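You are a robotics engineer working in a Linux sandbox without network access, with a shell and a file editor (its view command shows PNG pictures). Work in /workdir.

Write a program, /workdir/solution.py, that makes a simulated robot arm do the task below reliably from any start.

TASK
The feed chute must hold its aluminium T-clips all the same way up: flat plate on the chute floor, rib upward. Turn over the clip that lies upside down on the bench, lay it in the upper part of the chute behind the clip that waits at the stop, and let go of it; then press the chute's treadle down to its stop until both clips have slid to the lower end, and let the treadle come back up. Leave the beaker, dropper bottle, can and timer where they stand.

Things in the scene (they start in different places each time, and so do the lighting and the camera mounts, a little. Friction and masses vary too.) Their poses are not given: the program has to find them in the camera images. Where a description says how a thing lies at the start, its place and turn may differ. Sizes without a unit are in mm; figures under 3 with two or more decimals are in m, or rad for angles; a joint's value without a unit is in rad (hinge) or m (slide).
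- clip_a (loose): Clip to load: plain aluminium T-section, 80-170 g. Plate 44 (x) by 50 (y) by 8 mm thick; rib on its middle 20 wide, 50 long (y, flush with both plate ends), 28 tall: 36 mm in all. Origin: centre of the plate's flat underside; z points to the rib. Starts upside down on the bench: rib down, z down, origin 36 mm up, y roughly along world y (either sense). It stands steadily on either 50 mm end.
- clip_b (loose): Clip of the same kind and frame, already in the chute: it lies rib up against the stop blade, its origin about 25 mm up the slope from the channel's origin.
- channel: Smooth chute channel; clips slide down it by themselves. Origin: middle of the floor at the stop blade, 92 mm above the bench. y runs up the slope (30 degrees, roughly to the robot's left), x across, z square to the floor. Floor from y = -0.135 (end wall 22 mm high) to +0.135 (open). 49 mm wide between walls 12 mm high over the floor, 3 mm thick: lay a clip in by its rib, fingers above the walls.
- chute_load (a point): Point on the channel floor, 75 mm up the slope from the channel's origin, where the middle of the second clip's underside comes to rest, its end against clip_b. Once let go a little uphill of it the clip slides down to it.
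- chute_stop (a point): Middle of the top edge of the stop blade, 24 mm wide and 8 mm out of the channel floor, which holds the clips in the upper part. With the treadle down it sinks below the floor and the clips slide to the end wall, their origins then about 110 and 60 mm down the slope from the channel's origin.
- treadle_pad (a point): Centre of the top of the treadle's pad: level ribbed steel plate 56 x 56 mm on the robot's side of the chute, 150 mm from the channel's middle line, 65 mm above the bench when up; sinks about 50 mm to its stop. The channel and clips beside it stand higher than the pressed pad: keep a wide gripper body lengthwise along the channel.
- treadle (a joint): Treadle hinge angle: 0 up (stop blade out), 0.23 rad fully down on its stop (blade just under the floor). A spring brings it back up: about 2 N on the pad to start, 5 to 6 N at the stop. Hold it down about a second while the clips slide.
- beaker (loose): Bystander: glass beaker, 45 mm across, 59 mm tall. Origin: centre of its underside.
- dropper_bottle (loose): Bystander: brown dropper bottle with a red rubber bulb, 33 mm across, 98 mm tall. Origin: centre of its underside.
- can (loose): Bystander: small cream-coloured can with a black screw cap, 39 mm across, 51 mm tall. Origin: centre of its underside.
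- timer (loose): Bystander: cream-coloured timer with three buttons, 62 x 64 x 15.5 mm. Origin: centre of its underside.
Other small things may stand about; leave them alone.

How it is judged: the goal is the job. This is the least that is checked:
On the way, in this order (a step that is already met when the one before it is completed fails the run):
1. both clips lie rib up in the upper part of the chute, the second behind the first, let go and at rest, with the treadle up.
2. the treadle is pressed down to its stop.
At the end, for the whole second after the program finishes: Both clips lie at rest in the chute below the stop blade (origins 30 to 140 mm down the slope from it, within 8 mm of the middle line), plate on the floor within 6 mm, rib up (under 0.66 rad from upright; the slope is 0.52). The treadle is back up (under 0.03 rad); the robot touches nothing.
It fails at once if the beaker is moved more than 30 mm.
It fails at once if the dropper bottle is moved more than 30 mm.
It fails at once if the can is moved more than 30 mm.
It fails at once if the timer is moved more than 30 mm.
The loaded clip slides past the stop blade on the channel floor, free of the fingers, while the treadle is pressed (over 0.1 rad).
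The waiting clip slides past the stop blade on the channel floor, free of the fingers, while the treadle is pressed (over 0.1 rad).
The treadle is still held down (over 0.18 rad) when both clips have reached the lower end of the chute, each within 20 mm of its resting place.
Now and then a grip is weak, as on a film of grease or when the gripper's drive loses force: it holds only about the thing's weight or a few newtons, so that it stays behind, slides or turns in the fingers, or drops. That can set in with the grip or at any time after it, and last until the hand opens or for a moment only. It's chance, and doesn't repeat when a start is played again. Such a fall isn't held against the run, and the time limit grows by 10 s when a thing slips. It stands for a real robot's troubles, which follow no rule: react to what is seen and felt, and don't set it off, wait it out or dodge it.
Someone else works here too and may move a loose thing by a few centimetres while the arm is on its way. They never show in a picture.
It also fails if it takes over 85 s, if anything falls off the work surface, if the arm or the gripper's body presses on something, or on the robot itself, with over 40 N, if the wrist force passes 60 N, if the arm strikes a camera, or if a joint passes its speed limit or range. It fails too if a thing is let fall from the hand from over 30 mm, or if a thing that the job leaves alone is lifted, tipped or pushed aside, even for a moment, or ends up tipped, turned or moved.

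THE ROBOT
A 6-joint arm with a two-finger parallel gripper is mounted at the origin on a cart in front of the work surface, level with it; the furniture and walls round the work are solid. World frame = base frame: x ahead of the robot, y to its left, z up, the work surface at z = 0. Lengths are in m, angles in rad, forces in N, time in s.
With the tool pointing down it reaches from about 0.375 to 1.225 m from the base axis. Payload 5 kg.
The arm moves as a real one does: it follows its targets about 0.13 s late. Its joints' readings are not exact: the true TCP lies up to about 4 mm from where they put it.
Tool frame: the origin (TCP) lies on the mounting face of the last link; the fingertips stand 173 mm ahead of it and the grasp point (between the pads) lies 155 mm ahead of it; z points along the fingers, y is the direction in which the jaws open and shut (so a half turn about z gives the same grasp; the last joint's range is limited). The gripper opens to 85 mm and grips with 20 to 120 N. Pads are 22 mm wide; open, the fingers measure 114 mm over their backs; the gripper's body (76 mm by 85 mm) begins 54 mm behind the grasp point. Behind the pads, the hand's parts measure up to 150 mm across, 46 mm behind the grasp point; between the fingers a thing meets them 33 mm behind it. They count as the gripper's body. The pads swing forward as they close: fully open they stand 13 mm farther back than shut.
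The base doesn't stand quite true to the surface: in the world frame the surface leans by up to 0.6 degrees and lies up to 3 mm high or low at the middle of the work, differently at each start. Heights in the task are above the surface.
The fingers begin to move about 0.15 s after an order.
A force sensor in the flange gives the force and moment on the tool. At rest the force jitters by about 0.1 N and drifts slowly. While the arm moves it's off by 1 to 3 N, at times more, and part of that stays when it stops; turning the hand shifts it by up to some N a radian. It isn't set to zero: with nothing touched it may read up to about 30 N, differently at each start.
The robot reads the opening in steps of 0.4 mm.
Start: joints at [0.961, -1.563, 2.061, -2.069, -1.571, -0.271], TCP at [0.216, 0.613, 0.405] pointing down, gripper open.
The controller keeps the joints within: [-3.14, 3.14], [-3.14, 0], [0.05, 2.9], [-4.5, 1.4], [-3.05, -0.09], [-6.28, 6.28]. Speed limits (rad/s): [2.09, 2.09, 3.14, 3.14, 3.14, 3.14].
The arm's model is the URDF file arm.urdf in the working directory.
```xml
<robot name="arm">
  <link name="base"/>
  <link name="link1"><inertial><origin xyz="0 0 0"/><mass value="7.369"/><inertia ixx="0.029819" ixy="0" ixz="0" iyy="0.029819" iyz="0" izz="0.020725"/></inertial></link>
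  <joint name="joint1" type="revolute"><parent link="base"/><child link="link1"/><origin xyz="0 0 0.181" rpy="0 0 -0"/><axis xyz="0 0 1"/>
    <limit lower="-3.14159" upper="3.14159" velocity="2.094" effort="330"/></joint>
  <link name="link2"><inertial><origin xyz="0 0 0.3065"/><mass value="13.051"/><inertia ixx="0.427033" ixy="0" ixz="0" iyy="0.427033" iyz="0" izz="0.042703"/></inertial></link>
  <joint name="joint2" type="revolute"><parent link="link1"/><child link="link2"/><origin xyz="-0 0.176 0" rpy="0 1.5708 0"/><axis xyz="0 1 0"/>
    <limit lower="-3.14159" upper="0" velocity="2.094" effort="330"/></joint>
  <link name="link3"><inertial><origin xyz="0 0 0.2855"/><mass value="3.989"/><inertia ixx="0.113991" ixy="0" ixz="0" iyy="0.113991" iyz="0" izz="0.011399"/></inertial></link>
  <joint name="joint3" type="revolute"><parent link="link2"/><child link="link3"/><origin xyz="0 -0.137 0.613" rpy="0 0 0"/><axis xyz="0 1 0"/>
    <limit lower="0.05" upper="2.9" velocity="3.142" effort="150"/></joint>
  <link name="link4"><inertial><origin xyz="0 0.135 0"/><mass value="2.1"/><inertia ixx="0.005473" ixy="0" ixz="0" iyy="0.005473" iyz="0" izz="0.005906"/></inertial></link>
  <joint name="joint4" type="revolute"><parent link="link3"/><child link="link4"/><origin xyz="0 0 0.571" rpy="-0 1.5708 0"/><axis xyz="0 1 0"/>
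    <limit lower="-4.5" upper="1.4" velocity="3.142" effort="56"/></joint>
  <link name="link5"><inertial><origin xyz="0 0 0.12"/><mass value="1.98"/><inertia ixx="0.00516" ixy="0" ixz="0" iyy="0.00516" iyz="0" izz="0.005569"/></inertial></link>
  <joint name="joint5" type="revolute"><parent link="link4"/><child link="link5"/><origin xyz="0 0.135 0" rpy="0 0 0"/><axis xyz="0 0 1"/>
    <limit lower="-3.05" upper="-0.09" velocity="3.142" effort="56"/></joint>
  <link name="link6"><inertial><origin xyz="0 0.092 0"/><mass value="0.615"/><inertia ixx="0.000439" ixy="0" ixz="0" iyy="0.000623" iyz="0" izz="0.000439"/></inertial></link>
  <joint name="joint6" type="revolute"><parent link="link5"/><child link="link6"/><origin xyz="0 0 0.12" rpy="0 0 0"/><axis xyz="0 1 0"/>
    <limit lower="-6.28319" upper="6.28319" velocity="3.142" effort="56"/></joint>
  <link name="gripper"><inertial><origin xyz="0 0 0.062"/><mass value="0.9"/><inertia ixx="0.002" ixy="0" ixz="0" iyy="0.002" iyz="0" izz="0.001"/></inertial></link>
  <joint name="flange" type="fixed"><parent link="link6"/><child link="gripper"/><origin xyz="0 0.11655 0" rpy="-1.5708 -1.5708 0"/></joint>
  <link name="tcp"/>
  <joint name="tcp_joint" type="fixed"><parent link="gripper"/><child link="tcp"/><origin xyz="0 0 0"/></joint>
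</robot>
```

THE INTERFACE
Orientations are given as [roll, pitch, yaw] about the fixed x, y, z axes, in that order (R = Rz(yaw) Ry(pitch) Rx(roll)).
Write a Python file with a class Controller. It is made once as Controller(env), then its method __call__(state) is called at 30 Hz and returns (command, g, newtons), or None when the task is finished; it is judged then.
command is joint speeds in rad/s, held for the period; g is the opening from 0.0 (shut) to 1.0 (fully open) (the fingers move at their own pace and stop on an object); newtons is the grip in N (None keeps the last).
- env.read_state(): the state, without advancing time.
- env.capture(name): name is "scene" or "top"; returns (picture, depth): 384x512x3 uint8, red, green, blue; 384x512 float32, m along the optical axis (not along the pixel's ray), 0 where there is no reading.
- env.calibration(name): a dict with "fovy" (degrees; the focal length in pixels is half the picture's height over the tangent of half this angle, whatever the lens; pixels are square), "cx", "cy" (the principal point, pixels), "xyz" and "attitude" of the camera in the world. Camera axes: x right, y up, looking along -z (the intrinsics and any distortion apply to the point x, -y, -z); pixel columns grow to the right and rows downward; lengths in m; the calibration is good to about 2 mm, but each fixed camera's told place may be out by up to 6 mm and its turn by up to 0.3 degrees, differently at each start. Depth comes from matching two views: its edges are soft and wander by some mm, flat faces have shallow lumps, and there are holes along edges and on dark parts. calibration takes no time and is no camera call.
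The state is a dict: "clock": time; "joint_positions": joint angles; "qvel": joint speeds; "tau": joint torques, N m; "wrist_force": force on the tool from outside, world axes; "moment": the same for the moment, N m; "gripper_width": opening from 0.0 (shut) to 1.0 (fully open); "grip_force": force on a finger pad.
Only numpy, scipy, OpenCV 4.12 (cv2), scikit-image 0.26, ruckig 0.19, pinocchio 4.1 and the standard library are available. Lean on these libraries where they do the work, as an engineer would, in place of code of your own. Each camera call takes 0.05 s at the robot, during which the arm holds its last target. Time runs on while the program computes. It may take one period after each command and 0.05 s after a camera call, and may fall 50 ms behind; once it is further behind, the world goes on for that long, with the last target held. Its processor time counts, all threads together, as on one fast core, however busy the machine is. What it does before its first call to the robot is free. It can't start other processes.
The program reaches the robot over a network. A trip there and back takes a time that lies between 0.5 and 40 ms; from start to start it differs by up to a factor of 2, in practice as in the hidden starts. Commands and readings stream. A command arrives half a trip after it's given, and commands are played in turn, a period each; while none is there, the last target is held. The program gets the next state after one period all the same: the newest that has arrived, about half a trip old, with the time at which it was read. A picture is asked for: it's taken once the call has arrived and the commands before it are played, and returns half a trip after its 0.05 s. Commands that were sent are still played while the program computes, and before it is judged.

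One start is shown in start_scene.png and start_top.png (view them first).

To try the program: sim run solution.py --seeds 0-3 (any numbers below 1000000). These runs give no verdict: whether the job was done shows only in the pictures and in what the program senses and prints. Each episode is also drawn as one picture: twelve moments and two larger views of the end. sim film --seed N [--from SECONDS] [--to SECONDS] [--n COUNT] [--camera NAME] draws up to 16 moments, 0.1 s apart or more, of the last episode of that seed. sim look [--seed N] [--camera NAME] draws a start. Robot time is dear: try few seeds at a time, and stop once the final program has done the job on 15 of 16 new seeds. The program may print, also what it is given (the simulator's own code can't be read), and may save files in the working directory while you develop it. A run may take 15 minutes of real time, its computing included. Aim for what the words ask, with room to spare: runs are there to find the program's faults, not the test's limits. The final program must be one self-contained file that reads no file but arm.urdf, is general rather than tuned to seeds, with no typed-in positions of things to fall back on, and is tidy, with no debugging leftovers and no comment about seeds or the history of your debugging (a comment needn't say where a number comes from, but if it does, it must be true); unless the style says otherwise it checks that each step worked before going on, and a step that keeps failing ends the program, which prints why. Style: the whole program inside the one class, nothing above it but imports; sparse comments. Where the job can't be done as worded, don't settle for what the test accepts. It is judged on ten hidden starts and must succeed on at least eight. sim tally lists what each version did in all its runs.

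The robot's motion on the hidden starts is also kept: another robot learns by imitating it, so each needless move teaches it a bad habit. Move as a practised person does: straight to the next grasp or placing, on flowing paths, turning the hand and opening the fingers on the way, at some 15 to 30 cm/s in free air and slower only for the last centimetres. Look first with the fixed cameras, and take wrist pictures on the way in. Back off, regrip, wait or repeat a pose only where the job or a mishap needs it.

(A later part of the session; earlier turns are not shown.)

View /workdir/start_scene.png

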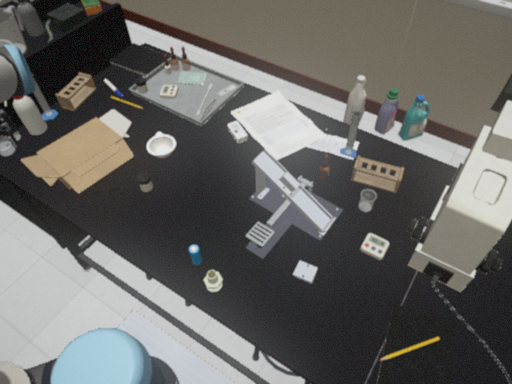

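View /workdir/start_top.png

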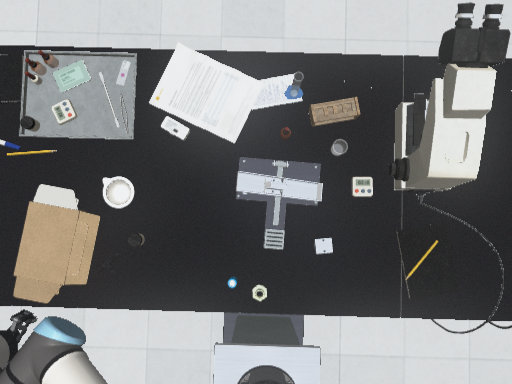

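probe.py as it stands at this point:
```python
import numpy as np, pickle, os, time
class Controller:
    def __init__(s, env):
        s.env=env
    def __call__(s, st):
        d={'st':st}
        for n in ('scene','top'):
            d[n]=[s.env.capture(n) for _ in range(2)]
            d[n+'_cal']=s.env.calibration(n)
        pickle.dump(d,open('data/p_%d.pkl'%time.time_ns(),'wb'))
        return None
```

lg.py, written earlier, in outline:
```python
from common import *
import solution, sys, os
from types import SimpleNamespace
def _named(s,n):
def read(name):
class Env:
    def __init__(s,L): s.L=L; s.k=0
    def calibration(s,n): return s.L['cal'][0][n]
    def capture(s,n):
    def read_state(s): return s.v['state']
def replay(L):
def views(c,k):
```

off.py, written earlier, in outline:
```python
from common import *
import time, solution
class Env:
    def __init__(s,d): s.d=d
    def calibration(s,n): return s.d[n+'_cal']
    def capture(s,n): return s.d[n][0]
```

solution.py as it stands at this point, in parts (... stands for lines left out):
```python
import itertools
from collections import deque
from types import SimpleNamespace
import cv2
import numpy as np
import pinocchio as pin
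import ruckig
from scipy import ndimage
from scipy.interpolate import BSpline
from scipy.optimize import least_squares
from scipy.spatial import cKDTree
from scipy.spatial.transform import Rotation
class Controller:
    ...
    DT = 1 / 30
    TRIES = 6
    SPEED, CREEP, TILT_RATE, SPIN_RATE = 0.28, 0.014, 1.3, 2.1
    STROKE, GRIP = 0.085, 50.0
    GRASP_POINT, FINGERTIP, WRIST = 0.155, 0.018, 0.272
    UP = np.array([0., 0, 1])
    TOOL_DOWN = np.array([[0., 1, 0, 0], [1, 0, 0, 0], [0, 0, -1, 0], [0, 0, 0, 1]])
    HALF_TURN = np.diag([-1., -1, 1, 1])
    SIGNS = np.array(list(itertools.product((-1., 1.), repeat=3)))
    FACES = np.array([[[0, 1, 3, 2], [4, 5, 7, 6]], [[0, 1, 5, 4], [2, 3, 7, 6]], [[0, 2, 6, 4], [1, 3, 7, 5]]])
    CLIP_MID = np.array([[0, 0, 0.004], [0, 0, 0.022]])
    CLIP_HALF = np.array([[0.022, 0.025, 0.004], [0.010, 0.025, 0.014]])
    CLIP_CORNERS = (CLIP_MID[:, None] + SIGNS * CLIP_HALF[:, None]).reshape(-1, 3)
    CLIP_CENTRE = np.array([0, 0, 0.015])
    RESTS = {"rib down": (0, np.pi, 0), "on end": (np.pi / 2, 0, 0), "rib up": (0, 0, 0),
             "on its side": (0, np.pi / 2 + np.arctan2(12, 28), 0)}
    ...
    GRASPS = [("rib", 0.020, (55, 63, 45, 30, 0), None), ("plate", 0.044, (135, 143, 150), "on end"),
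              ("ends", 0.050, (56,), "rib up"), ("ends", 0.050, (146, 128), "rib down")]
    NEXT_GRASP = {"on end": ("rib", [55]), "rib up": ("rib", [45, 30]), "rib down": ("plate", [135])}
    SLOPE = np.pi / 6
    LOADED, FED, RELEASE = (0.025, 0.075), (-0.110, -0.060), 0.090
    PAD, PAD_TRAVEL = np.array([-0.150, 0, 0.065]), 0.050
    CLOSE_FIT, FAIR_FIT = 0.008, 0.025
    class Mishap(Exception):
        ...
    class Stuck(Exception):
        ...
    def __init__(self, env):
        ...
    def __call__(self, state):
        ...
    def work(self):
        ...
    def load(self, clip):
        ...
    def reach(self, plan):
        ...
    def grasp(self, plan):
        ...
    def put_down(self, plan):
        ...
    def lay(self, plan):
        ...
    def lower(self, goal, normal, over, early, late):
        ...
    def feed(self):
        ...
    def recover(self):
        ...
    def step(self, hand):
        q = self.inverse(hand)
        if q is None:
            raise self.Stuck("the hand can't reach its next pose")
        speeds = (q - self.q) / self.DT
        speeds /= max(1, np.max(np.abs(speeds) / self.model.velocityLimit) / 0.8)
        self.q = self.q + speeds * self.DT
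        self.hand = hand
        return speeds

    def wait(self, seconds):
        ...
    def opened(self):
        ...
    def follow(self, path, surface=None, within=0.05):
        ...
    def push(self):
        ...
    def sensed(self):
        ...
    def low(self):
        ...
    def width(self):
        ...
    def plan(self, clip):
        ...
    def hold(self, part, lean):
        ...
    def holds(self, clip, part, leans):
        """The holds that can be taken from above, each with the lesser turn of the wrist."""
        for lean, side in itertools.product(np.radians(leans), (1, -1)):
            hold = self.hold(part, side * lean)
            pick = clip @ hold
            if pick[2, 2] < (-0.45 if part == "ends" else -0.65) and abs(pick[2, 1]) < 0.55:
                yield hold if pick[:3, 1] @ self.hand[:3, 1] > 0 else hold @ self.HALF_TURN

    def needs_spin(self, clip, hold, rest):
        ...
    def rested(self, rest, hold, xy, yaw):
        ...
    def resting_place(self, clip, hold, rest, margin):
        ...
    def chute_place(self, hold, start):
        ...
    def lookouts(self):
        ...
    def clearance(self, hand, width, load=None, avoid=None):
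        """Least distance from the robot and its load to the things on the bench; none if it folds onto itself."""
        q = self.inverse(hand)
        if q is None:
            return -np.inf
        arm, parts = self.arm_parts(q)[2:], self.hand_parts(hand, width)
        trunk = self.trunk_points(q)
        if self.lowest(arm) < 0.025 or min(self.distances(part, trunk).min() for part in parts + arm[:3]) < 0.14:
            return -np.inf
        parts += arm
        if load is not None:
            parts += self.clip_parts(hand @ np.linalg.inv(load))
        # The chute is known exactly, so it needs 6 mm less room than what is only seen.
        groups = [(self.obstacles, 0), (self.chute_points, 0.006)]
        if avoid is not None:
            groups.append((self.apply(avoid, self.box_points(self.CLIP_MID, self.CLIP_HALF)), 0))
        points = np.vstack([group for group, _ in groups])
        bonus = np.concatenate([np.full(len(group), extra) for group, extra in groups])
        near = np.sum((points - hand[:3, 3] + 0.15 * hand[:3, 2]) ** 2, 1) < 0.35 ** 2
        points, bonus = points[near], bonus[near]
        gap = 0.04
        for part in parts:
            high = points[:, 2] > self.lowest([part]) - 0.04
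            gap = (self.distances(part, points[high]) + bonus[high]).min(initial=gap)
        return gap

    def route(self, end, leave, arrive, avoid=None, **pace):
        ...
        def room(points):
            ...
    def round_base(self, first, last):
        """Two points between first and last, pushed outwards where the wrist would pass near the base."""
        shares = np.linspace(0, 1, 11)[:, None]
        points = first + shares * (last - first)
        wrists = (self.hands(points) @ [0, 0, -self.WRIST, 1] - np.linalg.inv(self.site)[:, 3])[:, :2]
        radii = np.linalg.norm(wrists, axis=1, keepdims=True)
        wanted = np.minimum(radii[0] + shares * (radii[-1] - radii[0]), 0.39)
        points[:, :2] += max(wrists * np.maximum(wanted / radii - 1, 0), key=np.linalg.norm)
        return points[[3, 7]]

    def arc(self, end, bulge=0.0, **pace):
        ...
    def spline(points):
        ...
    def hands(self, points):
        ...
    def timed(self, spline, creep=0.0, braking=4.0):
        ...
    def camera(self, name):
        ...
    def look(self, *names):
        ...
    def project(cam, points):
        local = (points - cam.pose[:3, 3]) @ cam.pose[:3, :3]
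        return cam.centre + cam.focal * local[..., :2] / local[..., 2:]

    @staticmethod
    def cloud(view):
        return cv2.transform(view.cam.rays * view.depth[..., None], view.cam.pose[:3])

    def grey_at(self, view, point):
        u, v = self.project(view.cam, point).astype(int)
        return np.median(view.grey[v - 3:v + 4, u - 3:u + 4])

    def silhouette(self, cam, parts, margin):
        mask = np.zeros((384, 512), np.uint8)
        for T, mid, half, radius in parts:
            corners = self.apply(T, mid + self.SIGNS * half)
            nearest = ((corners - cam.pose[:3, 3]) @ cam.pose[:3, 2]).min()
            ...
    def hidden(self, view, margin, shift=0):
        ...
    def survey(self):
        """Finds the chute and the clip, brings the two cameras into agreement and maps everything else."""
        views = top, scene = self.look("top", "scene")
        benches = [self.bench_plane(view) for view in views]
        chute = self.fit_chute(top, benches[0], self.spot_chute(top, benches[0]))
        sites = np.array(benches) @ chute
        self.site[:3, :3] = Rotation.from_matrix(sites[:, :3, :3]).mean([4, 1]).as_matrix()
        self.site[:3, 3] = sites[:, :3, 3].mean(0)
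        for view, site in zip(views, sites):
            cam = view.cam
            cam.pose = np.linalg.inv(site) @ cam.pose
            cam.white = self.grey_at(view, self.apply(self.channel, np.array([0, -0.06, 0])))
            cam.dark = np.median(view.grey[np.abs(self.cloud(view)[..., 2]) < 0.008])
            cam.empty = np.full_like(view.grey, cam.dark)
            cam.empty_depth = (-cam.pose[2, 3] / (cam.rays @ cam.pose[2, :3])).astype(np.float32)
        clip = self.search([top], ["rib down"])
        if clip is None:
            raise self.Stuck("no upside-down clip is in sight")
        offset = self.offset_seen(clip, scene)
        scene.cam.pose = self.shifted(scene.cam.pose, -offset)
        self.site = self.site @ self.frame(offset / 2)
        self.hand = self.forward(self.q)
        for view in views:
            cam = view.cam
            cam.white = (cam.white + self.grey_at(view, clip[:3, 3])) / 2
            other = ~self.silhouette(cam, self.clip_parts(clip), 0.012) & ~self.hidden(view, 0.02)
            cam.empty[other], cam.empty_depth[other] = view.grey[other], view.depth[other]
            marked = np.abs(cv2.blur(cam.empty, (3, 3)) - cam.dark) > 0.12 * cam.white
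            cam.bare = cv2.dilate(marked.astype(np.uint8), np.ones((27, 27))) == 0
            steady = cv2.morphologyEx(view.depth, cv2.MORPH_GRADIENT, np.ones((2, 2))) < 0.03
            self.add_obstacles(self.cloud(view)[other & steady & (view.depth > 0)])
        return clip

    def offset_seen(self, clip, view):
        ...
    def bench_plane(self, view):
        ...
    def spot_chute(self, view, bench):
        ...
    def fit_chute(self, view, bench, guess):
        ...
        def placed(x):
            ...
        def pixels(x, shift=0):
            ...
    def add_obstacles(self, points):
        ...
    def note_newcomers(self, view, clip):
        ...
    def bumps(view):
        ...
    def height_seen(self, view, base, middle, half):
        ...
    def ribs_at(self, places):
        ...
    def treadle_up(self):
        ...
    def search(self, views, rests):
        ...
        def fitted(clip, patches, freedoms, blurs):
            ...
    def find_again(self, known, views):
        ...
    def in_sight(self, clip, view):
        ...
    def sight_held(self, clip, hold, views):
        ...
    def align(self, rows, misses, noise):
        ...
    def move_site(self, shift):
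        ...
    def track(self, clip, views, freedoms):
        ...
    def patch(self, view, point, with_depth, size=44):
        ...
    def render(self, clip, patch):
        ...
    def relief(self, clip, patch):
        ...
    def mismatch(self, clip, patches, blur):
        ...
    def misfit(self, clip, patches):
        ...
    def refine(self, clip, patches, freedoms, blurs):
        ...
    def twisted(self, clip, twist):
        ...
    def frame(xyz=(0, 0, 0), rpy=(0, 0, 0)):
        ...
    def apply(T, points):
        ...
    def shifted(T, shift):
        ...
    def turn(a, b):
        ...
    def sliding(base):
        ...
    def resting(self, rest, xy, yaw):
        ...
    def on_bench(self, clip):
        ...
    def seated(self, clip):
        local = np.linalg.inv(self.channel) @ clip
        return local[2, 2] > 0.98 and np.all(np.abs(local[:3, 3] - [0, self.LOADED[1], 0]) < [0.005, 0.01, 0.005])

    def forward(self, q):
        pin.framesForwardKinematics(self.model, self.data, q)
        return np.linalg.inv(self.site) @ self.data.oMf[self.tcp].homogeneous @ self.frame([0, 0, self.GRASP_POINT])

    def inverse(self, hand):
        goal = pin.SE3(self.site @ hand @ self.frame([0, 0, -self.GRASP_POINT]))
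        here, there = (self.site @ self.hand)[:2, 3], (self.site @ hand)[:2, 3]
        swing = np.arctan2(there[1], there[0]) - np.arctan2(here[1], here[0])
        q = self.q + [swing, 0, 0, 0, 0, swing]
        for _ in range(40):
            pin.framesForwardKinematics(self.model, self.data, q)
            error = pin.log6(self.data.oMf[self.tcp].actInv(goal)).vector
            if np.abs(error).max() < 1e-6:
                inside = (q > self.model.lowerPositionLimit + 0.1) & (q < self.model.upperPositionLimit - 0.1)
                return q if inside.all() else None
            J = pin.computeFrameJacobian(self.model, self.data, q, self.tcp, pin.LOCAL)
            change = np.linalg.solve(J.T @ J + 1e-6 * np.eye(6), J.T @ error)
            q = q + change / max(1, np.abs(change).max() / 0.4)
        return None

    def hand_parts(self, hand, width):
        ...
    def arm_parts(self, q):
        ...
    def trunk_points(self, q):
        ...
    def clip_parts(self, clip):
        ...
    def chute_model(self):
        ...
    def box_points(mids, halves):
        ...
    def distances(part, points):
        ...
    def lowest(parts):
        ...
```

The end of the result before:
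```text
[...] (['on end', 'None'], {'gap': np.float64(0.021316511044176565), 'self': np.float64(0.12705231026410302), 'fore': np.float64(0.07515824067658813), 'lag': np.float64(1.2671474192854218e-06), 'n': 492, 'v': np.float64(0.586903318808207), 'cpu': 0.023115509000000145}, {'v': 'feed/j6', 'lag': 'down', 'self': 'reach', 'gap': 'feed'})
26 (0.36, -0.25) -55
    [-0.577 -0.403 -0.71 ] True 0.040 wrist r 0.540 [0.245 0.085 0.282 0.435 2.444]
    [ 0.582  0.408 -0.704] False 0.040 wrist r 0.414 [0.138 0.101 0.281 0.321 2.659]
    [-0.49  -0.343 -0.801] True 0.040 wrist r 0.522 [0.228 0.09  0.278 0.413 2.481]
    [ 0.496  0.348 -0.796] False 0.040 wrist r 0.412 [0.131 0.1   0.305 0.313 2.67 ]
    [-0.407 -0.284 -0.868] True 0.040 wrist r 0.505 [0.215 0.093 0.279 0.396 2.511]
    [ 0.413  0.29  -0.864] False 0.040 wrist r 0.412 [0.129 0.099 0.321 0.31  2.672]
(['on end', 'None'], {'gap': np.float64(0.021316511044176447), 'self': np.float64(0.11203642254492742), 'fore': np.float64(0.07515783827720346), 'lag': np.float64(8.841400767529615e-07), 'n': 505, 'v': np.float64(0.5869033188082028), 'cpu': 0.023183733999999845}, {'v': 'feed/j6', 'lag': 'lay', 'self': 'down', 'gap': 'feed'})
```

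```bash
cd /workdir && python3 - <<'E'
s=open('solution.py').read()
def rep(a,b):
    global s
    assert s.count(a)==1,a
    s=s.replace(a,b)
rep('''            if pick[2, 2] < (-0.45 if part == "ends" else -0.65) and abs(pick[2, 1]) < 0.55:
''','''            from_above = pick[2, 2] < (-0.45 if part == "ends" else -0.65) and abs(pick[2, 1]) < 0.55
            if from_above and np.linalg.norm(self.wrist_reach(pick)) > 0.37:
''')
rep('''        wrists = (self.hands(points) @ [0, 0, -self.WRIST, 1] - np.linalg.inv(self.site)[:, 3])[:, :2]
''','''        wrists = self.wrist_reach(self.hands(points))
''')
rep('''    def inverse(self, hand):
''','''    def wrist_reach(self, hands):
        """The level vector from the base's axis to the wrist."""
        return (hands @ [0, 0, -self.WRIST, 1] - np.linalg.inv(self.site)[:, 3])[..., :2]

    def inverse(self, hand, spare=0.1):
''')
rep("inside = (q > self.model.lowerPositionLimit + 0.1) & (q < self.model.upperPositionLimit - 0.1)","inside = (q > self.model.lowerPositionLimit + spare) & (q < self.model.upperPositionLimit - spare)")
rep('''        q = self.inverse(hand)
        if q is None:
            raise self.Stuck("the hand can't reach''','''        q = self.inverse(hand, spare=0.04)
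        if q is None:
            raise self.Stuck("the hand can't reach''')
open('solution.py','w').write(s)
E
awk 'length>120' solution.py; time OMP_NUM_THREADS=1 python3 dry.py 24 2>&1 | grep -v Warn
```

```text
648
Counter({"['on end', 'None']": 577, "['on end*', 'None']": 66, "['rib down', 'R', 'on end', 'None']": 5})
gap [0.014 0.015 0.018 0.02  0.021]
self [0.071 0.102 0.152 0.198 0.222]
fore [0.053 0.063 0.075 0.078 0.079]
lag [0.    0.    0.    0.    0.002]
n [462. 469. 488. 509. 629.]
v [0.426 0.568 0.589 0.768 0.8  ]
cpu [0.017 0.022 0.027 0.137 2.464]
Counter({'down/j6': 22})

real	5m33.362s
user	20m24.803s
sys	0m2.968s
```

```bash
cd /workdir && cat solution.py devtail.py > dev.py && sim run dev.py --seeds 509-510
```

View /workdir/pics/film_80_510.png

```text
seed 509: ran (21.51 s, 0.19 s of it while the program computed)
  peaks (forces smoothed over 0.04 s; joint_speed as a share of its limit): {'wrist_N': 16.15, 'joint_speed': 0.59}
  printed:
    data/r_1799225407902830192.pkl
      0.1 search (array([-258.1, -403.8,   36. ]), array([ -0.,   0., -10.]), array([-7.3, -6.8,  0. ]), '0.0030')
      0.1 track 0.0023 [-2.4 -0.8  0. ] 0.0 deg
      0.1 plan 0.044 on end dir [ 5.2  4.8 -7.1] clear 0.040 [125. 190. -11.]
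      4.5 track 0.0029 [-0.2  0.   0. ] 0.2 deg
      5.8 track 0.0020 [-1.6  4.4  0. ] 0.0 deg
      5.8 track 0.0024 [-0.1  0.1  0. ] 0.0 deg
      5.8 align [4.5] -> [ 3.  -3.3  0. ] [3.  2.8 4. ]
      8.5 lower 5.5 [-3.4  4.  20.2]
      8.6 track 0.0022 [-0.9  3.7  0. ] 0.0 deg
      8.6 track 0.0022 [0. 0. 0.] 0.0 deg
      8.6 align [1.] -> [1.  0.9 0. ] [0.7 1.2 4. ]
      8.6 track 0.0015 [-0.1  0.4 -1. ] 1.1 deg
      8.6 align [ 6.4 -0.2] -> [ 0.  -0.1  4.4] [0.7 0.8 0.8]
      8.6 plan 0.02 None dir [ 0.   5.7 -8.2] clear 0.040 None
      10.8 track 0.0021 [0.4 0.9 0. ] 0.0 deg
      10.8 track 0.0021 [ 0. -0.  0.] 0.0 deg
      10.8 align [-0.4] -> [-0.2  0.   0.1] [0.6 0.9 0.9]
      14.7 lower -0.6 [-8.8 -9.2 17.9]
    Done: both clips lie at the lower end and the treadle is up.
    [ 28.6  33.2   4.2  -4.1 -11.5  -6.   32.6  29.1  53.4  57.2]
seed 510: ran (21.22 s, 0.2 s of it while the program computed)
  peaks (forces smoothed over 0.04 s; joint_speed as a share of its limit): {'wrist_N': 17.14, 'joint_speed': 0.8}
  printed:
    data/r_1799225407902959867.pkl
      0.1 search (array([ -22.4, -284.7,   36. ]), array([  0.,   0., -10.]), array([-7. ,  7.1,  0. ]), '0.0028')
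      0.1 track 0.0027 [-4. -2.  0.] 0.0 deg
      0.1 plan 0.044 on end dir [ 5.  -5.  -7.1] clear 0.025 [  0.  40. -11.]
      3.8 track 0.0024 [-0.3 -0.2  0. ] 0.6 deg
      5.1 track 0.0025 [-4.  -5.8  0. ] 0.0 deg
      5.1 track 0.0027 [ 0.2 -0.   0. ] 0.0 deg
      5.1 align [6.8] -> [4.8 4.6 0. ] [2.8 2.9 4. ]
      8.0 lower 8.1 [-2.4  2.3 17.4]
      8.2 track 0.0042 [-4.7  5.5  0. ] 0.0 deg
      8.2 track 0.0021 [-0.1 -0.1  0. ] 0.0 deg
      8.2 align [-5.] -> [ 4.8 -4.7  0. ] [0.7 1.2 4. ]
      8.2 track 0.0018 [-0.1 -0.7  0.2] 1.9 deg
      8.2 align [-1.8  0.5] -> [ 0.1 -0.   1.2] [0.8 1.2 1.4]
      8.2 plan 0.02 None dir [ 0.   5.7 -8.2] clear 0.040 None
      10.4 track 0.0016 [0.5 0.6 0. ] 0.0 deg
      10.4 track 0.0015 [0. 0. 0.] 0.0 deg
      10.4 align [0.3] -> [-0.2  0.1  0.1] [0.6 1.3 1.3]
      14.3 lower -1.0 [-3.  -8.3 13.5]
    Done: both clips lie at the lower end and the treadle is up.
    [ 31.   32.6   1.8  -5.1 -12.7   0.7  29.   29.2  56.3  54.6]
seed 509 drawn, picture: /workdir/pics/film_85_509.png
seed 510 drawn, picture: /workdir/pics/film_85_510.png
2 run
```

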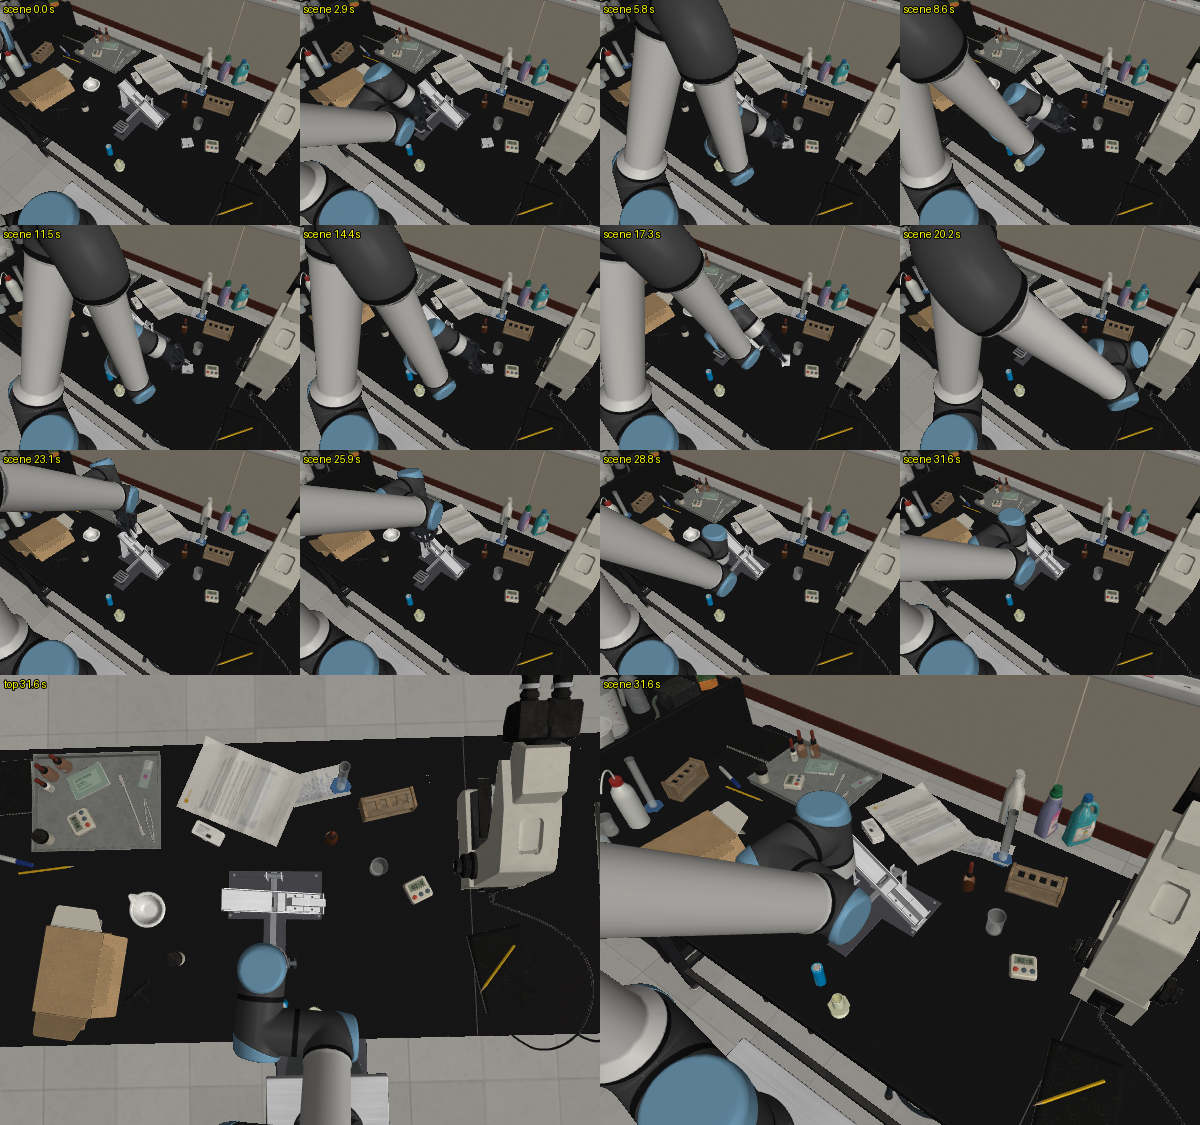

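```bash
cd /workdir && md5sum solution.py; sim run solution.py --seeds 600-603
```

```text
39b4d89c80002b7c92788addd6c7da15  solution.py
seed 600: ran (1.72 s, 0.32 s of it while the program computed)
  peaks (forces smoothed over 0.04 s; joint_speed as a share of its limit): {'wrist_N': 0.06, 'joint_speed': 0.0}
  printed:
    Stopped: no upside-down clip is in sight.
seed 601: ran (20.23 s, 0.33 s of it while the program computed)
  peaks (forces smoothed over 0.04 s; joint_speed as a share of its limit): {'wrist_N': 14.49, 'joint_speed': 0.61}
  printed:
    Done: both clips lie at the lower end and the treadle is up.
seed 602: ran (20.72 s, 0.43 s of it while the program computed)
  peaks (forces smoothed over 0.04 s; joint_speed as a share of its limit): {'wrist_N': 20.89, 'joint_speed': 0.57}
  printed:
    Done: both clips lie at the lower end and the treadle is up.
seed 603: ran (20.45 s, 0.4 s of it while the program computed)
  peaks (forces smoothed over 0.04 s; joint_speed as a share of its limit): {'wrist_N': 15.18, 'joint_speed': 0.59}
  printed:
    Done: both clips lie at the lower end and the treadle is up.
seed 601 drawn, picture: /workdir/pics/film_89_601.png
seed 602 drawn, picture: /workdir/pics/film_89_602.png
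seed 603 drawn, picture: /workdir/pics/film_89_603.png
4 run
```

```bash
cd /workdir && sim run probe.py --seeds 600 | head -2; sim run probe.py --seeds 700-739 | tail -1; cat > s4.py <<'E'
from lg import *
from off import Env as PEnv
np.set_printoptions(precision=1)
d=load(27); c=solution.Controller(PEnv(d)); c.state=d['st']; c.q=d['st']['joint_positions']
ref=c.refine
def r(a,b,f,bl):
    o=ref(a,b,f,bl); print(a[:2,3]*1e3,'->',o[:2,3]*1e3,np.degrees(np.arctan2(o[0,1],o[1,1])).round(),c.misfit(o,b)); return o
c.refine=r
try: c.survey()
except Exception as e: print(e)
V=c.look('top','scene'); m=c.bumps(V[0]); lab,n=solution.ndimage.label(m); P=c.cloud(V[0])
for l in range(1,n+1): k=(lab==l)&V[0].ranged; print(k.sum(),P[k].mean(0)*1e3)
im=d['top'][0][0][...,::-1].copy(); z=cv2.applyColorMap((P[...,2]/.08*255).clip(0,255).astype(np.uint8),cv2.COLORMAP_JET); z[V[0].depth==0]=0; z[cv2.morphologyEx(m.astype(np.uint8),cv2.MORPH_GRADIENT,np.ones((2,2)))>0]=255
cv2.imwrite('pics/z.png',cv2.resize(np.hstack([im,z]),None,fx=1.8,fy=1.8))
E
OMP_NUM_THREADS=1 python3 s4.py
```

View /workdir/pics/z.png

```text
seed 600: ran (1.51 s)
  peaks (forces smoothed over 0.04 s; joint_speed as a share of its limit): {'wrist_N': 0.06, 'joint_speed': 0.0}
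40 run
[ -4.1 400.6] -> [ -4.2 399.1] -165.0 0.069049675902552
[ -4.2 399.1] -> [ -3.8 399. ] 102.0 0.07528020191877624
[ -4.1 400.6] -> [ -3.2 398.7] -3.0 0.07004736913252116
[ -3.2 398.7] -> [ -3.1 399.3] -95.0 0.07379510949259889
no upside-down clip is in sight
11872 [ 106.4 -406.5  285.4]
712 [455.8 700.5  30.9]
287 [289.4 -73.9  81.2]
986 [ 208.1 -184.9   37.3]
266 [316.  632.8  17.5]
846 [ -12.6 -697.7   53.7]
240 [286.2 733.   38.8]
268 [221.2 302.   21.3]
109 [149.4   3.   37.8]
99 [  99.1 -226.    27.3]
2573 [-27.3  -2.6  70.1]
7624 [-90.6 686.7  58. ]
166 [ -4.1 400.6  37.9]
228 [-131.7 -101.4   30.6]
890 [-264.7 -387.8   16.1]
51 [-233.  -462.9   15.6]
25 [-219.4 -347.1   15.1]
127 [-328.8 -456.    16. ]
89 [-261.4  179.6   40. ]
153 [-301.6  105.5   25.3]
578 [-539.2  115.7   45. ]
```

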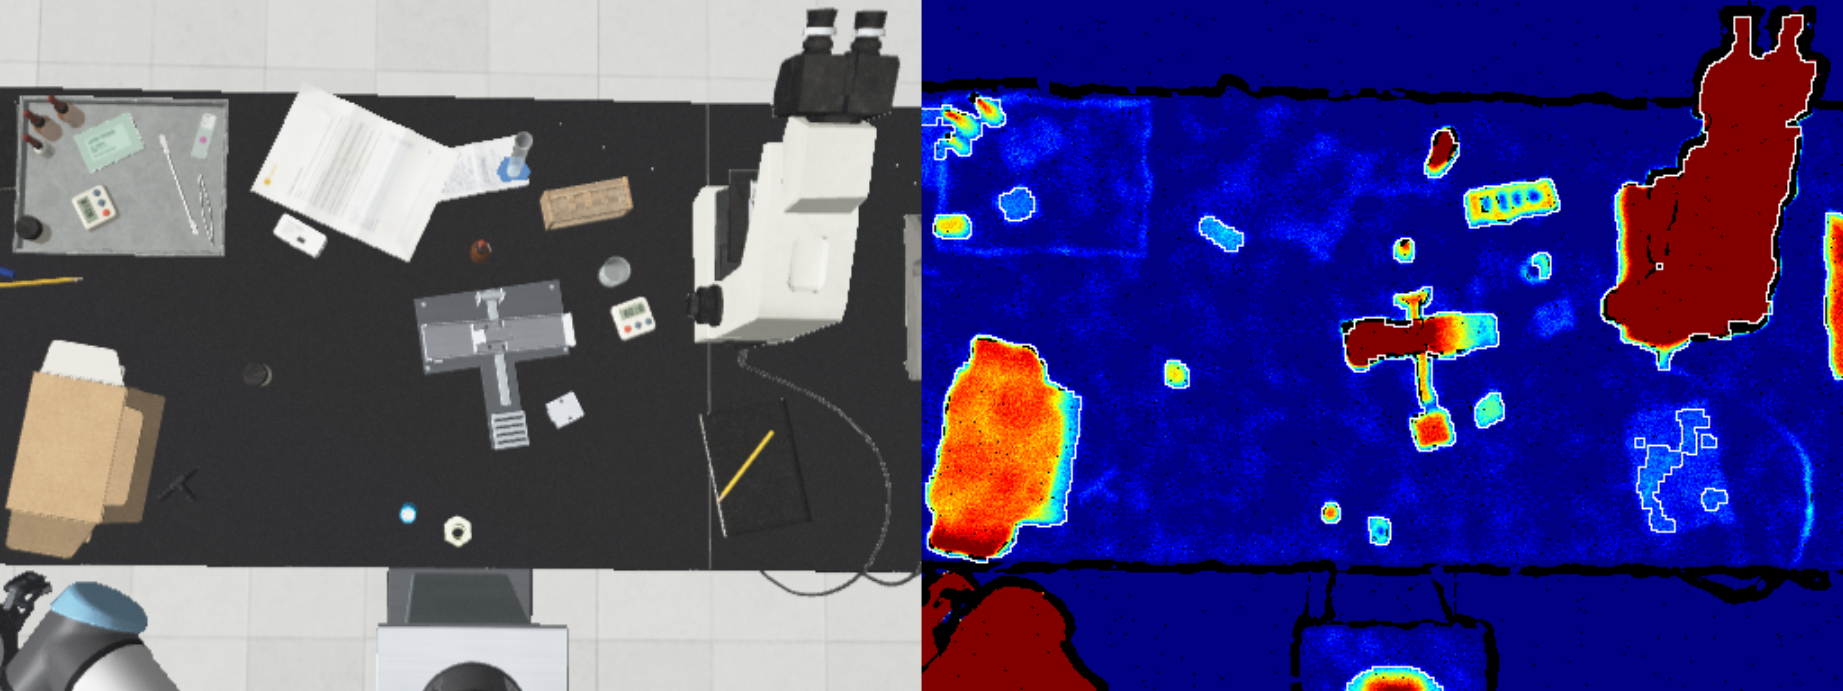

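```bash
cd /workdir && cat > s5.py <<'E'
from lg import *
from off import Env as PEnv
from multiprocessing import Pool
np.set_printoptions(precision=2)
def one(i):
    d=load(i); c=solution.Controller(PEnv(d)); c.state=d['st']; c.q=d['st']['joint_positions']
    ga=c.grey_at; st={}
    def g(view,p):
        if abs(p[0])<1e-9:
            pts=c.PAD+np.mgrid[-.024:.024:15j,-.024:.024:15j,0:1].reshape(3,-1).T; u,v=np.round(c.project(view.cam,pts)).astype(int).T
            st[view.cam.name]=(ga(view,p),np.percentile(view.grey[v,u],90)); return st[view.cam.name][1]*1.05
        return ga(view,p)
    c.grey_at=g
    try: clip=c.survey()
    except Exception as e: return i,repr(e),st
    V=c.look('top','scene'); out=[]
    for v in V: w=ga(v,clip[:3,3]); out+=[w,*np.array([*st[v.cam.name],v.cam.dark])/w,c.misfit(clip,[c.patch(v,clip[:3,3],True)])*100]
    return i,np.array(out)
if __name__=='__main__':
    R=Pool(4).map(one,range(len(glob.glob('data/p_*'))))
    for r in R: print(*r)
    A=np.array([r[1] for r in R if len(r)==2]); print(A.min(0)); print(np.median(A,0)); print(A.max(0))
E
OMP_NUM_THREADS=1 python3 s5.py
```

```text
0 [241.     0.88   0.92   0.19   0.3  217.     0.93   0.83   0.24   0.17]
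1 [220.     0.85   0.91   0.2    0.23 209.     0.89   0.89   0.2    0.17]
2 [232.     0.88   0.91   0.2    0.45 209.     0.94   0.86   0.22   0.2 ]
3 [221.     0.96   0.87   0.2    0.24 206.     0.99   0.86   0.21   0.28]
4 [220.     1.     0.8    0.18   0.36 203.     1.01   0.78   0.21   0.28]
5 [213.     1.     0.85   0.19   0.38 199.     1.02   0.86   0.19   0.23]
6 [216.     0.99   0.84   0.19   0.38 207.     0.99   0.84   0.19   0.22]
7 [233.     0.93   0.85   0.18   0.31 214.     0.99   0.82   0.19   0.52]
8 [217.     1.     0.81   0.18   0.32 205.     1.     0.81   0.18   0.38]
9 [209.     1.03   0.87   0.25   0.32 203.     1.03   0.9    0.22   0.27]
10 [201.     0.99   0.9    0.2    0.4  193.     0.99   0.88   0.2    0.35]
11 [223.     0.87   0.9    0.2    0.28 208.     0.91   0.9    0.26   0.21]
12 [223.     0.98   0.9    0.22   0.43 214.     0.99   0.89   0.18   0.28]
13 [226.     0.92   0.97   0.25   0.3  208.     0.97   0.9    0.26   0.19]
14 [207.     1.03   0.95   0.26   0.61 201.     1.03   0.93   0.24   0.33]
15 [223.     1.     0.79   0.18   0.31 206.     1.     0.79   0.21   0.31]
16 [203.     1.     0.91   0.2    0.36 196.     1.     0.91   0.19   0.17]
17 [216.     0.98   0.78   0.19   0.34 208.     0.99   0.8    0.19   0.31]
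18 [219.     1.     0.95   0.19   0.39 208.     1.04   0.92   0.2    0.19]
19 [200.     1.01   0.9    0.25   0.5  194.     1.02   0.89   0.28   0.38]
20 [214.     1.     0.9    0.19   0.31 203.     1.01   0.91   0.19   0.23]
21 [205.     1.     0.92   0.2    0.37 198.     1.02   0.91   0.21   0.25]
22 [231.     0.88   0.91   0.23   0.36 212.     0.93   0.88   0.21   0.25]
23 [227.     0.99   0.74   0.21   0.47 217.     0.99   0.76   0.17   0.35]
24 [218.     1.     0.87   0.22   0.34 205.     1.02   0.88   0.18   0.23]
25 [213.     1.02   0.85   0.19   0.3  197.     1.05   0.89   0.19   0.21]
26 [236.     1.04   0.77   0.24   0.34 219.     1.11   0.76   0.2    0.57]
27 [225.     0.65   0.91   0.22   0.38 204.     0.75   0.85   0.25   0.31]
28 [214.     1.01   0.79   0.23   0.42 204.     1.02   0.8    0.19   0.23]
29 [236.     0.97   0.92   0.19   0.25 221.     0.99   0.89   0.19   0.21]
30 [215.     1.01   0.87   0.23   0.4  213.     1.01   0.87   0.18   0.32]
31 [219.     1.03   0.85   0.22   0.27 210.     1.02   0.83   0.18   0.41]
32 [215.     1.     0.86   0.2    0.35 210.     1.     0.84   0.2    0.34]
33 [224.     0.94   0.92   0.25   0.35 211.     0.98   0.86   0.24   0.31]
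34 [224.     0.98   0.78   0.18   0.27 216.     0.98   0.8    0.18   0.35]
35 [212.     0.98   0.84   0.21   0.32 205.     1.     0.86   0.2    0.28]
36 [223.     1.     0.74   0.22   0.46 210.     1.02   0.77   0.18   0.27]
37 [219.     1.01   0.76   0.22   0.24 207.     1.04   0.8    0.18   0.24]
38 [229.     0.95   0.86   0.19   0.27 206.     1.05   0.87   0.19   0.23]
39 [228.     0.99   0.82   0.18   0.27 214.     1.     0.83   0.17   0.3 ]
40 [208.     1.02   0.92   0.22   0.35 196.     1.03   0.92   0.23   0.17]
41 [235.     0.93   0.94   0.2    0.36 209.     1.03   0.91   0.23   0.19]
42 [222.     0.8    0.88   0.21   0.37 206.     0.86   0.85   0.22   0.22]
43 [232.     1.     0.87   0.18   0.8  213.     1.     0.85   0.22   0.34]
44 [231.     0.84   0.83   0.23   0.39 228.     0.87   0.83   0.18   1.42]
45 [219.     0.98   0.83   0.18   0.25 199.     1.     0.83   0.22   0.16]
46 [223.     1.04   0.97   0.22   0.2  202.     1.12   0.92   0.22   0.37]
47 [219.     0.9    0.93   0.2    0.3  206.     0.93   0.89   0.2    0.35]
48 [234.     0.94   0.89   0.19   0.21 199.     0.99   0.83   0.28   0.32]
49 [215.     1.     0.83   0.23   0.33 206.     1.     0.84   0.18   0.36]
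50 [220.     0.99   0.94   0.19   0.43 212.     0.99   0.93   0.2    0.24]
51 [224.     1.     0.84   0.18   0.21 216.     1.     0.85   0.19   0.55]
52 [208.     1.03   0.83   0.23   0.33 201.     1.02   0.84   0.19   0.16]
53 [219.     1.     0.82   0.18   0.3  202.     1.01   0.83   0.21   0.39]
54 [217.     1.01   0.8    0.18   0.31 203.     1.     0.78   0.18   0.28]
55 [211.     0.92   0.91   0.2    0.78 202.     0.95   0.89   0.23   0.37]
56 [215.     1.     0.93   0.19   0.42 204.     1.     0.91   0.19   0.42]
57 [236.     0.94   0.94   0.19   0.38 214.     1.01   0.88   0.25   0.27]
58 [230.     0.95   0.81   0.23   0.39 220.     0.96   0.8    0.18   0.27]
59 [229.     0.89   0.93   0.21   0.2  214.     0.92   0.87   0.21   0.23]
60 [224.     1.     0.8    0.24   0.35 215.     1.     0.82   0.17   0.24]
61 [218.     1.01   0.78   0.25   0.66 209.     1.02   0.79   0.18   0.29]
62 [219.     1.     0.88   0.21   0.38 213.     1.01   0.86   0.18   0.49]
63 [223.     0.94   0.97   0.23   0.31 209.     0.97   0.92   0.26   0.22]
64 [209.     1.01   0.82   0.2    0.43 202.     1.02   0.85   0.19   0.23]
65 [197.     0.99   0.88   0.25   0.44 195.     0.99   0.87   0.19   0.38]
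66 [207.     1.     0.95   0.19   0.53 193.     0.99   0.93   0.23   0.22]
67 [205.     1.     0.95   0.25   0.38 202.     1.01   0.93   0.23   0.21]
[197.     0.65   0.74   0.18   0.2  193.     0.75   0.76   0.17   0.16]
[219.     1.     0.87   0.2    0.35 206.5    1.     0.86   0.2    0.27]
[241.     1.04   0.97   0.26   0.8  228.     1.12   0.93   0.28   1.42]
```

```bash
cd /workdir && python3 - <<'E'
s=open('solution.py').read()
def rep(a,b):
    global s
    assert s.count(a)==1,a
    s=s.replace(a,b)
rep('''    def grey_at(self, view, point):
        u, v = self.project(view.cam, point).astype(int)
        return np.median(view.grey[v - 3:v + 4, u - 3:u + 4])
''','''    def grey_at(self, view, point, percentile=50):
        u, v = self.project(view.cam, point).astype(int)
        return np.percentile(view.grey[v - 4:v + 5, u - 4:u + 5], percentile)
''')
rep('''        for view, site in zip(views, sites):
            cam = view.cam
            cam.pose = np.linalg.inv(site) @ cam.pose
            cam.white = self.grey_at(view, self.apply(self.channel, np.array([0, -0.06, 0])))
''','''        floor = self.apply(self.channel, np.array([0, -0.06, 0]))
        for view, site in zip(views, sites):
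            cam = view.cam
            cam.pose = np.linalg.inv(site) @ cam.pose
            cam.white = max(self.grey_at(view, floor), 1.1 * self.grey_at(view, self.PAD, 90))
''')
rep("cam.white = (cam.white + self.grey_at(view, clip[:3, 3])) / 2","cam.white = (self.grey_at(view, floor) + self.grey_at(view, clip[:3, 3])) / 2")
open('solution.py','w').write(s)
E
cat > s6.py <<'E'
from lg import *
from off import Env as PEnv
from multiprocessing import Pool
np.set_printoptions(precision=2)
def one(i):
    d=load(i); c=solution.Controller(PEnv(d)); c.state=d['st']; c.q=d['st']['joint_positions']; S=solution; ls=S.least_squares; F=[]; O=[]
    def L(*a,**k): r=ls(*a,**k); c.inl=np.mean(abs(r.fun)<1),np.mean(abs(r.fun)<.5); return r
    S.least_squares=L; ref=c.refine
    def r(a,b,f,bl):
        o=ref(a,b,f,bl)
        if len(f)==3: F.append((c.misfit(o,b),o))
        return o
    c.refine=r; os_=c.offset_seen
    def f(a,b): r=os_(a,b); O.append(r[:2]*1e3); return r
    c.offset_seen=f
    try: clip=c.survey()
    except Exception as e: return i,repr(e)
    finally: S.least_squares=ls
    V=c.look('top','scene'); best=min(m for m,o in F); quarter=min([m for m,o in F if np.linalg.norm((o-clip)[:3,3])<.02 and abs(o[:3,0]@clip[:3,0])<.7]+[1]); other=min([m for m,o in F if np.linalg.norm((o-clip)[:3,3])>.03]+[1])
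    W=c.site@clip; row=[]
    for v in V:
        im=d[v.cam.name][0][0][...,::-1]; u,w=c.project(v.cam,np.array([-.05,-.12,0])).astype(int); u-=110; w-=75
        a=cv2.resize(im[w:w+150,u:u+220],None,fx=4,fy=4,interpolation=cv2.INTER_CUBIC)
        for P in (c.apply(clip,c.CLIP_CORNERS[[0,2,6,4]]),c.PAD+.028*np.array([[1,1,0],[1,-1,0],[-1,-1,0],[-1,1,0]]),c.apply(c.channel,np.array([[.0275,.135,.012],[.0275,-.135,.012],[-.0275,-.135,.012],[-.0275,.135,.012]]))):
            cv2.polylines(a,[((c.project(v.cam,P)-[u,w]+.5)*4).astype(np.int32)],True,(0,0,255))
        row.append(a)
    cv2.imwrite('/tmp/fit%d.png'%i,np.hstack(row))
    return i,np.array([*c.inl,best*100,quarter*100,other*100,*[c.misfit(clip,[c.patch(v,clip[:3,3],True)])*100 for v in V],*O[0],*W[:2,3],np.degrees(np.arctan(-W[0,1]/W[1,1]))])
if __name__=='__main__':
    R=Pool(4).map(one,range(len(glob.glob('data/p_*'))))
    for r in R: print(*r)
    A=np.array([r[1] for r in R if not isinstance(r[1],str)]); print(A.min(0)); print(np.median(A,0)); print(A.max(0))
E
OMP_NUM_THREADS=1 python3 s6.py
```

```text
0 [  0.97   0.89   0.29   2.64 100.     0.29   0.16  -6.6   -2.88   0.52  -0.13 -27.14]
1 [  0.92   0.79   0.25   2.34 100.     0.25   0.17  -6.2    5.19   0.54  -0.13 -11.89]
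2 [  0.99   0.96   0.45   2.47 100.     0.46   0.2    0.09   4.77   0.41  -0.2   -8.06]
3 [  0.94   0.9    0.26   2.34 100.     0.24   0.26   8.32  -7.26   0.54  -0.21  25.97]
4 [  0.98   0.94   0.36   2.69 100.     0.34   0.26  -1.92  -6.88   0.59  -0.18   9.73]
5 [  0.97   0.93   0.37   2.37 100.     0.36   0.21   0.29  -1.41   0.42  -0.2  -27.56]
6 [  0.97   0.88   0.36   2.69 100.     0.35   0.21  -5.83   0.23   0.48  -0.04   0.21]
7 [  0.99   0.92   0.35   2.92 100.     0.31   0.41   0.32   0.74   0.56  -0.08  20.46]
8 [  0.96   0.93   0.3    2.57 100.     0.29   0.35  -2.45  -5.29   0.5   -0.14  16.07]
9 [  0.9    0.84   0.33   2.23 100.     0.31   0.27   1.48   1.68   0.55  -0.23 -26.33]
10 [  0.97   0.96   0.42   2.23 100.     0.4    0.34  -6.67   2.3    0.54  -0.1   30.83]
11 [  0.92   0.9    0.3    2.36 100.     0.3    0.22   4.15   5.49   0.4   -0.25   9.87]
12 [  0.92   0.91   0.44   2.22 100.     0.43   0.27  -5.32  -3.04   0.46  -0.2    4.09]
13 [  0.99   0.94   0.34   1.86 100.     0.32   0.19   3.84 -10.33   0.37  -0.35 -52.48]
14 [  1.     0.95   0.63   2.32 100.     0.59   0.32  -7.54  -4.42   0.41  -0.23  15.18]
15 [  0.94   0.89   0.29   2.35 100.     0.28   0.29  -4.86  -1.87   0.5   -0.08  17.96]
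16 [  0.96   0.93   0.39   2.41 100.     0.36   0.17   7.35   1.27   0.44  -0.21 -29.14]
17 [  0.93   0.81   0.38   2.56 100.     0.31   0.29  -2.15   4.05   0.59  -0.19  32.73]
18 [  0.98   0.94   0.38   2.15 100.     0.39   0.18  -5.9   -6.61   0.35  -0.25 -10.09]
19 [  1.     0.99   0.53   2.5  100.     0.49   0.37  -3.59  -4.63   0.52  -0.12  16.43]
20 [  0.99   0.97   0.32   2.45 100.     0.3    0.23  -3.49  -0.99   0.4   -0.12 -19.69]
21 [  0.96   0.94   0.37   2.11 100.     0.37   0.25   0.48 -14.22   0.45  -0.27  -0.41]
22 [  0.94   0.81   0.38   2.23 100.     0.37   0.26   2.9    2.21   0.42  -0.3  -12.35]
23 [  0.96   0.83   0.46   2.96 100.     0.43   0.34   8.2    0.32   0.56  -0.11  46.99]
24 [  0.98   0.96   0.37   2.03 100.     0.32   0.22   4.65  -5.05   0.53  -0.32  20.64]
25 [  1.     0.92   0.31   2.22 100.     0.28   0.19   7.84  -0.39   0.33  -0.26 -44.69]
26 [  0.91   0.8    0.34   2.17 100.     0.31   0.28   6.31 -11.84   0.56  -0.16  42.52]
27 [  0.91   0.85   0.39   2.73 100.     0.46   0.35  10.82  -3.15   0.51  -0.15  27.52]
28 [  0.93   0.88   0.43   2.5  100.     0.39   0.21  -7.22   6.98   0.45  -0.29 -28.84]
29 [  0.97   0.92   0.31   2.41 100.     0.26   0.2    1.06  -0.01   0.43  -0.25 -38.35]
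30 [  0.94   0.91   0.4    2.   100.     0.38   0.31  -7.54   9.35   0.58  -0.11 -12.1 ]
31 [  0.96   0.93   0.26   2.24 100.     0.26   0.42  -2.8    4.19   0.59  -0.1    3.33]
32 [  0.94   0.87   0.37   2.61 100.     0.34   0.31  -6.57   6.62   0.55  -0.07  20.76]
33 [  0.91   0.87   0.37   1.93 100.     0.36   0.29  -6.33   5.48   0.53  -0.23  -7.71]
34 [  0.97   0.85   0.25   2.39 100.     0.24   0.3    6.63   0.6    0.58  -0.12   3.46]
35 [  0.94   0.87   0.32   2.15 100.     0.3    0.28  -3.76   3.26   0.41  -0.21 -10.54]
36 [  0.99   0.97   0.47   2.28 100.     0.41   0.24  -4.44  -1.06   0.45  -0.2   31.84]
37 [  0.99   0.94   0.22   1.71 100.     0.21   0.21  -5.76   5.81   0.38  -0.29 -12.06]
38 [  0.99   0.96   0.27   2.56 100.     0.26   0.22   2.96   0.9    0.45  -0.19  -5.9 ]
39 [  0.95   0.86   0.26   2.29 100.     0.25   0.28   1.44  -1.19   0.42  -0.22  -5.67]
40 [  0.99   0.96   0.35   2.41 100.     0.34   0.16   0.75   4.67   0.45  -0.17  29.5 ]
41 [  0.92   0.89   0.37   2.03 100.     0.37   0.17   1.18   5.88   0.39  -0.19  -1.16]
42 [  0.88   0.76   0.38   2.76 100.     0.39   0.23  -5.75  -6.86   0.5   -0.24  19.94]
43 [  0.94   0.88   0.8    2.67 100.     0.78   0.32   8.09   5.83   0.46  -0.2    8.62]
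44 [  1.     0.91   0.41   2.83 100.     0.4    1.4   -4.41  -3.86   0.58  -0.24   3.38]
45 [  0.92   0.9    0.25   2.36 100.     0.24   0.15 -12.05   6.3    0.39  -0.24 -21.18]
46 [  0.94   0.84   0.21   1.63 100.     0.2    0.31   1.64  -4.96   0.55  -0.18 -18.5 ]
47 [  0.92   0.9    0.32   2.35 100.     0.31   0.35  -2.86  -5.39   0.37  -0.19  23.49]
48 [  0.99   0.95   0.22   2.32 100.     0.21   0.29  -4.89   1.02   0.45  -0.08  -7.89]
49 [  0.91   0.9    0.33   2.37 100.     0.31   0.35   2.41   7.04   0.4   -0.18 -25.46]
50 [  0.96   0.92   0.43   2.46 100.     0.43   0.24   4.51   6.65   0.42  -0.02  -0.06]
51 [  0.99   0.94   0.21   2.63 100.     0.2    0.53  -2.66   2.09   0.44  -0.08  24.32]
52 [  0.94   0.91   0.31   2.17 100.     0.3    0.15   7.5    4.58   0.4   -0.15  -4.53]
53 [  0.94   0.9    0.28   2.29 100.     0.27   0.35   0.11  -9.15   0.5   -0.22  -0.31]
54 [  0.93   0.89   0.3    2.65 100.     0.29   0.26 -10.66  -8.03   0.46  -0.11  41.96]
55 [  0.94   0.92   0.81   2.89 100.     0.79   0.36 -10.04  -2.31   0.55  -0.11   8.84]
56 [  0.96   0.93   0.42   2.75 100.     0.42   0.42   8.45   8.08   0.45  -0.12  12.14]
57 [  0.96   0.89   0.38   1.9  100.     0.39   0.26   3.11  -9.11   0.45  -0.29   5.37]
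58 [  0.94   0.84   0.4    2.62 100.     0.38   0.24  -3.52  -3.4    0.49  -0.14  17.67]
59 [  0.99   0.86   0.22   1.86 100.     0.21   0.25   3.83   2.92   0.34  -0.32 -27.49]
60 [  0.97   0.97   0.35   2.01 100.     0.32   0.24   1.88  -8.64   0.48  -0.25  -4.78]
61 [  0.99   0.98   0.63   2.36 100.     0.6    0.27   6.16  -8.47   0.4   -0.27  -0.68]
62 [  0.99   0.98   0.37   2.41 100.     0.36   0.46  -4.03  -4.24   0.56  -0.08  20.07]
63 [  0.97   0.88   0.33   1.82 100.     0.32   0.22  -1.36  -6.33   0.52  -0.25 -11.13]
64 [  0.93   0.88   0.41   2.55 100.     0.4    0.22   0.22  12.43   0.45  -0.13  -5.95]
65 [  0.92   0.89   0.44   2.45 100.     0.41   0.36  -1.15   5.43   0.56  -0.22  16.42]
66 [  0.94   0.92   0.55   2.39 100.     0.53   0.2    6.95   4.69   0.55  -0.25 -13.25]
67 [  0.94   0.88   0.41   2.18 100.     0.38   0.21  -8.52   2.72   0.51  -0.15  -6.31]
[  0.88   0.76   0.21   1.63 100.     0.2    0.15 -12.05 -14.22   0.33  -0.35 -52.48]
[  0.96   0.91   0.36   2.36 100.     0.34   0.26  -0.53   0.28   0.46  -0.19  -0.18]
[  1.     0.99   0.81   2.96 100.     0.79   1.4   10.82  12.43   0.59  -0.02  46.99]
```

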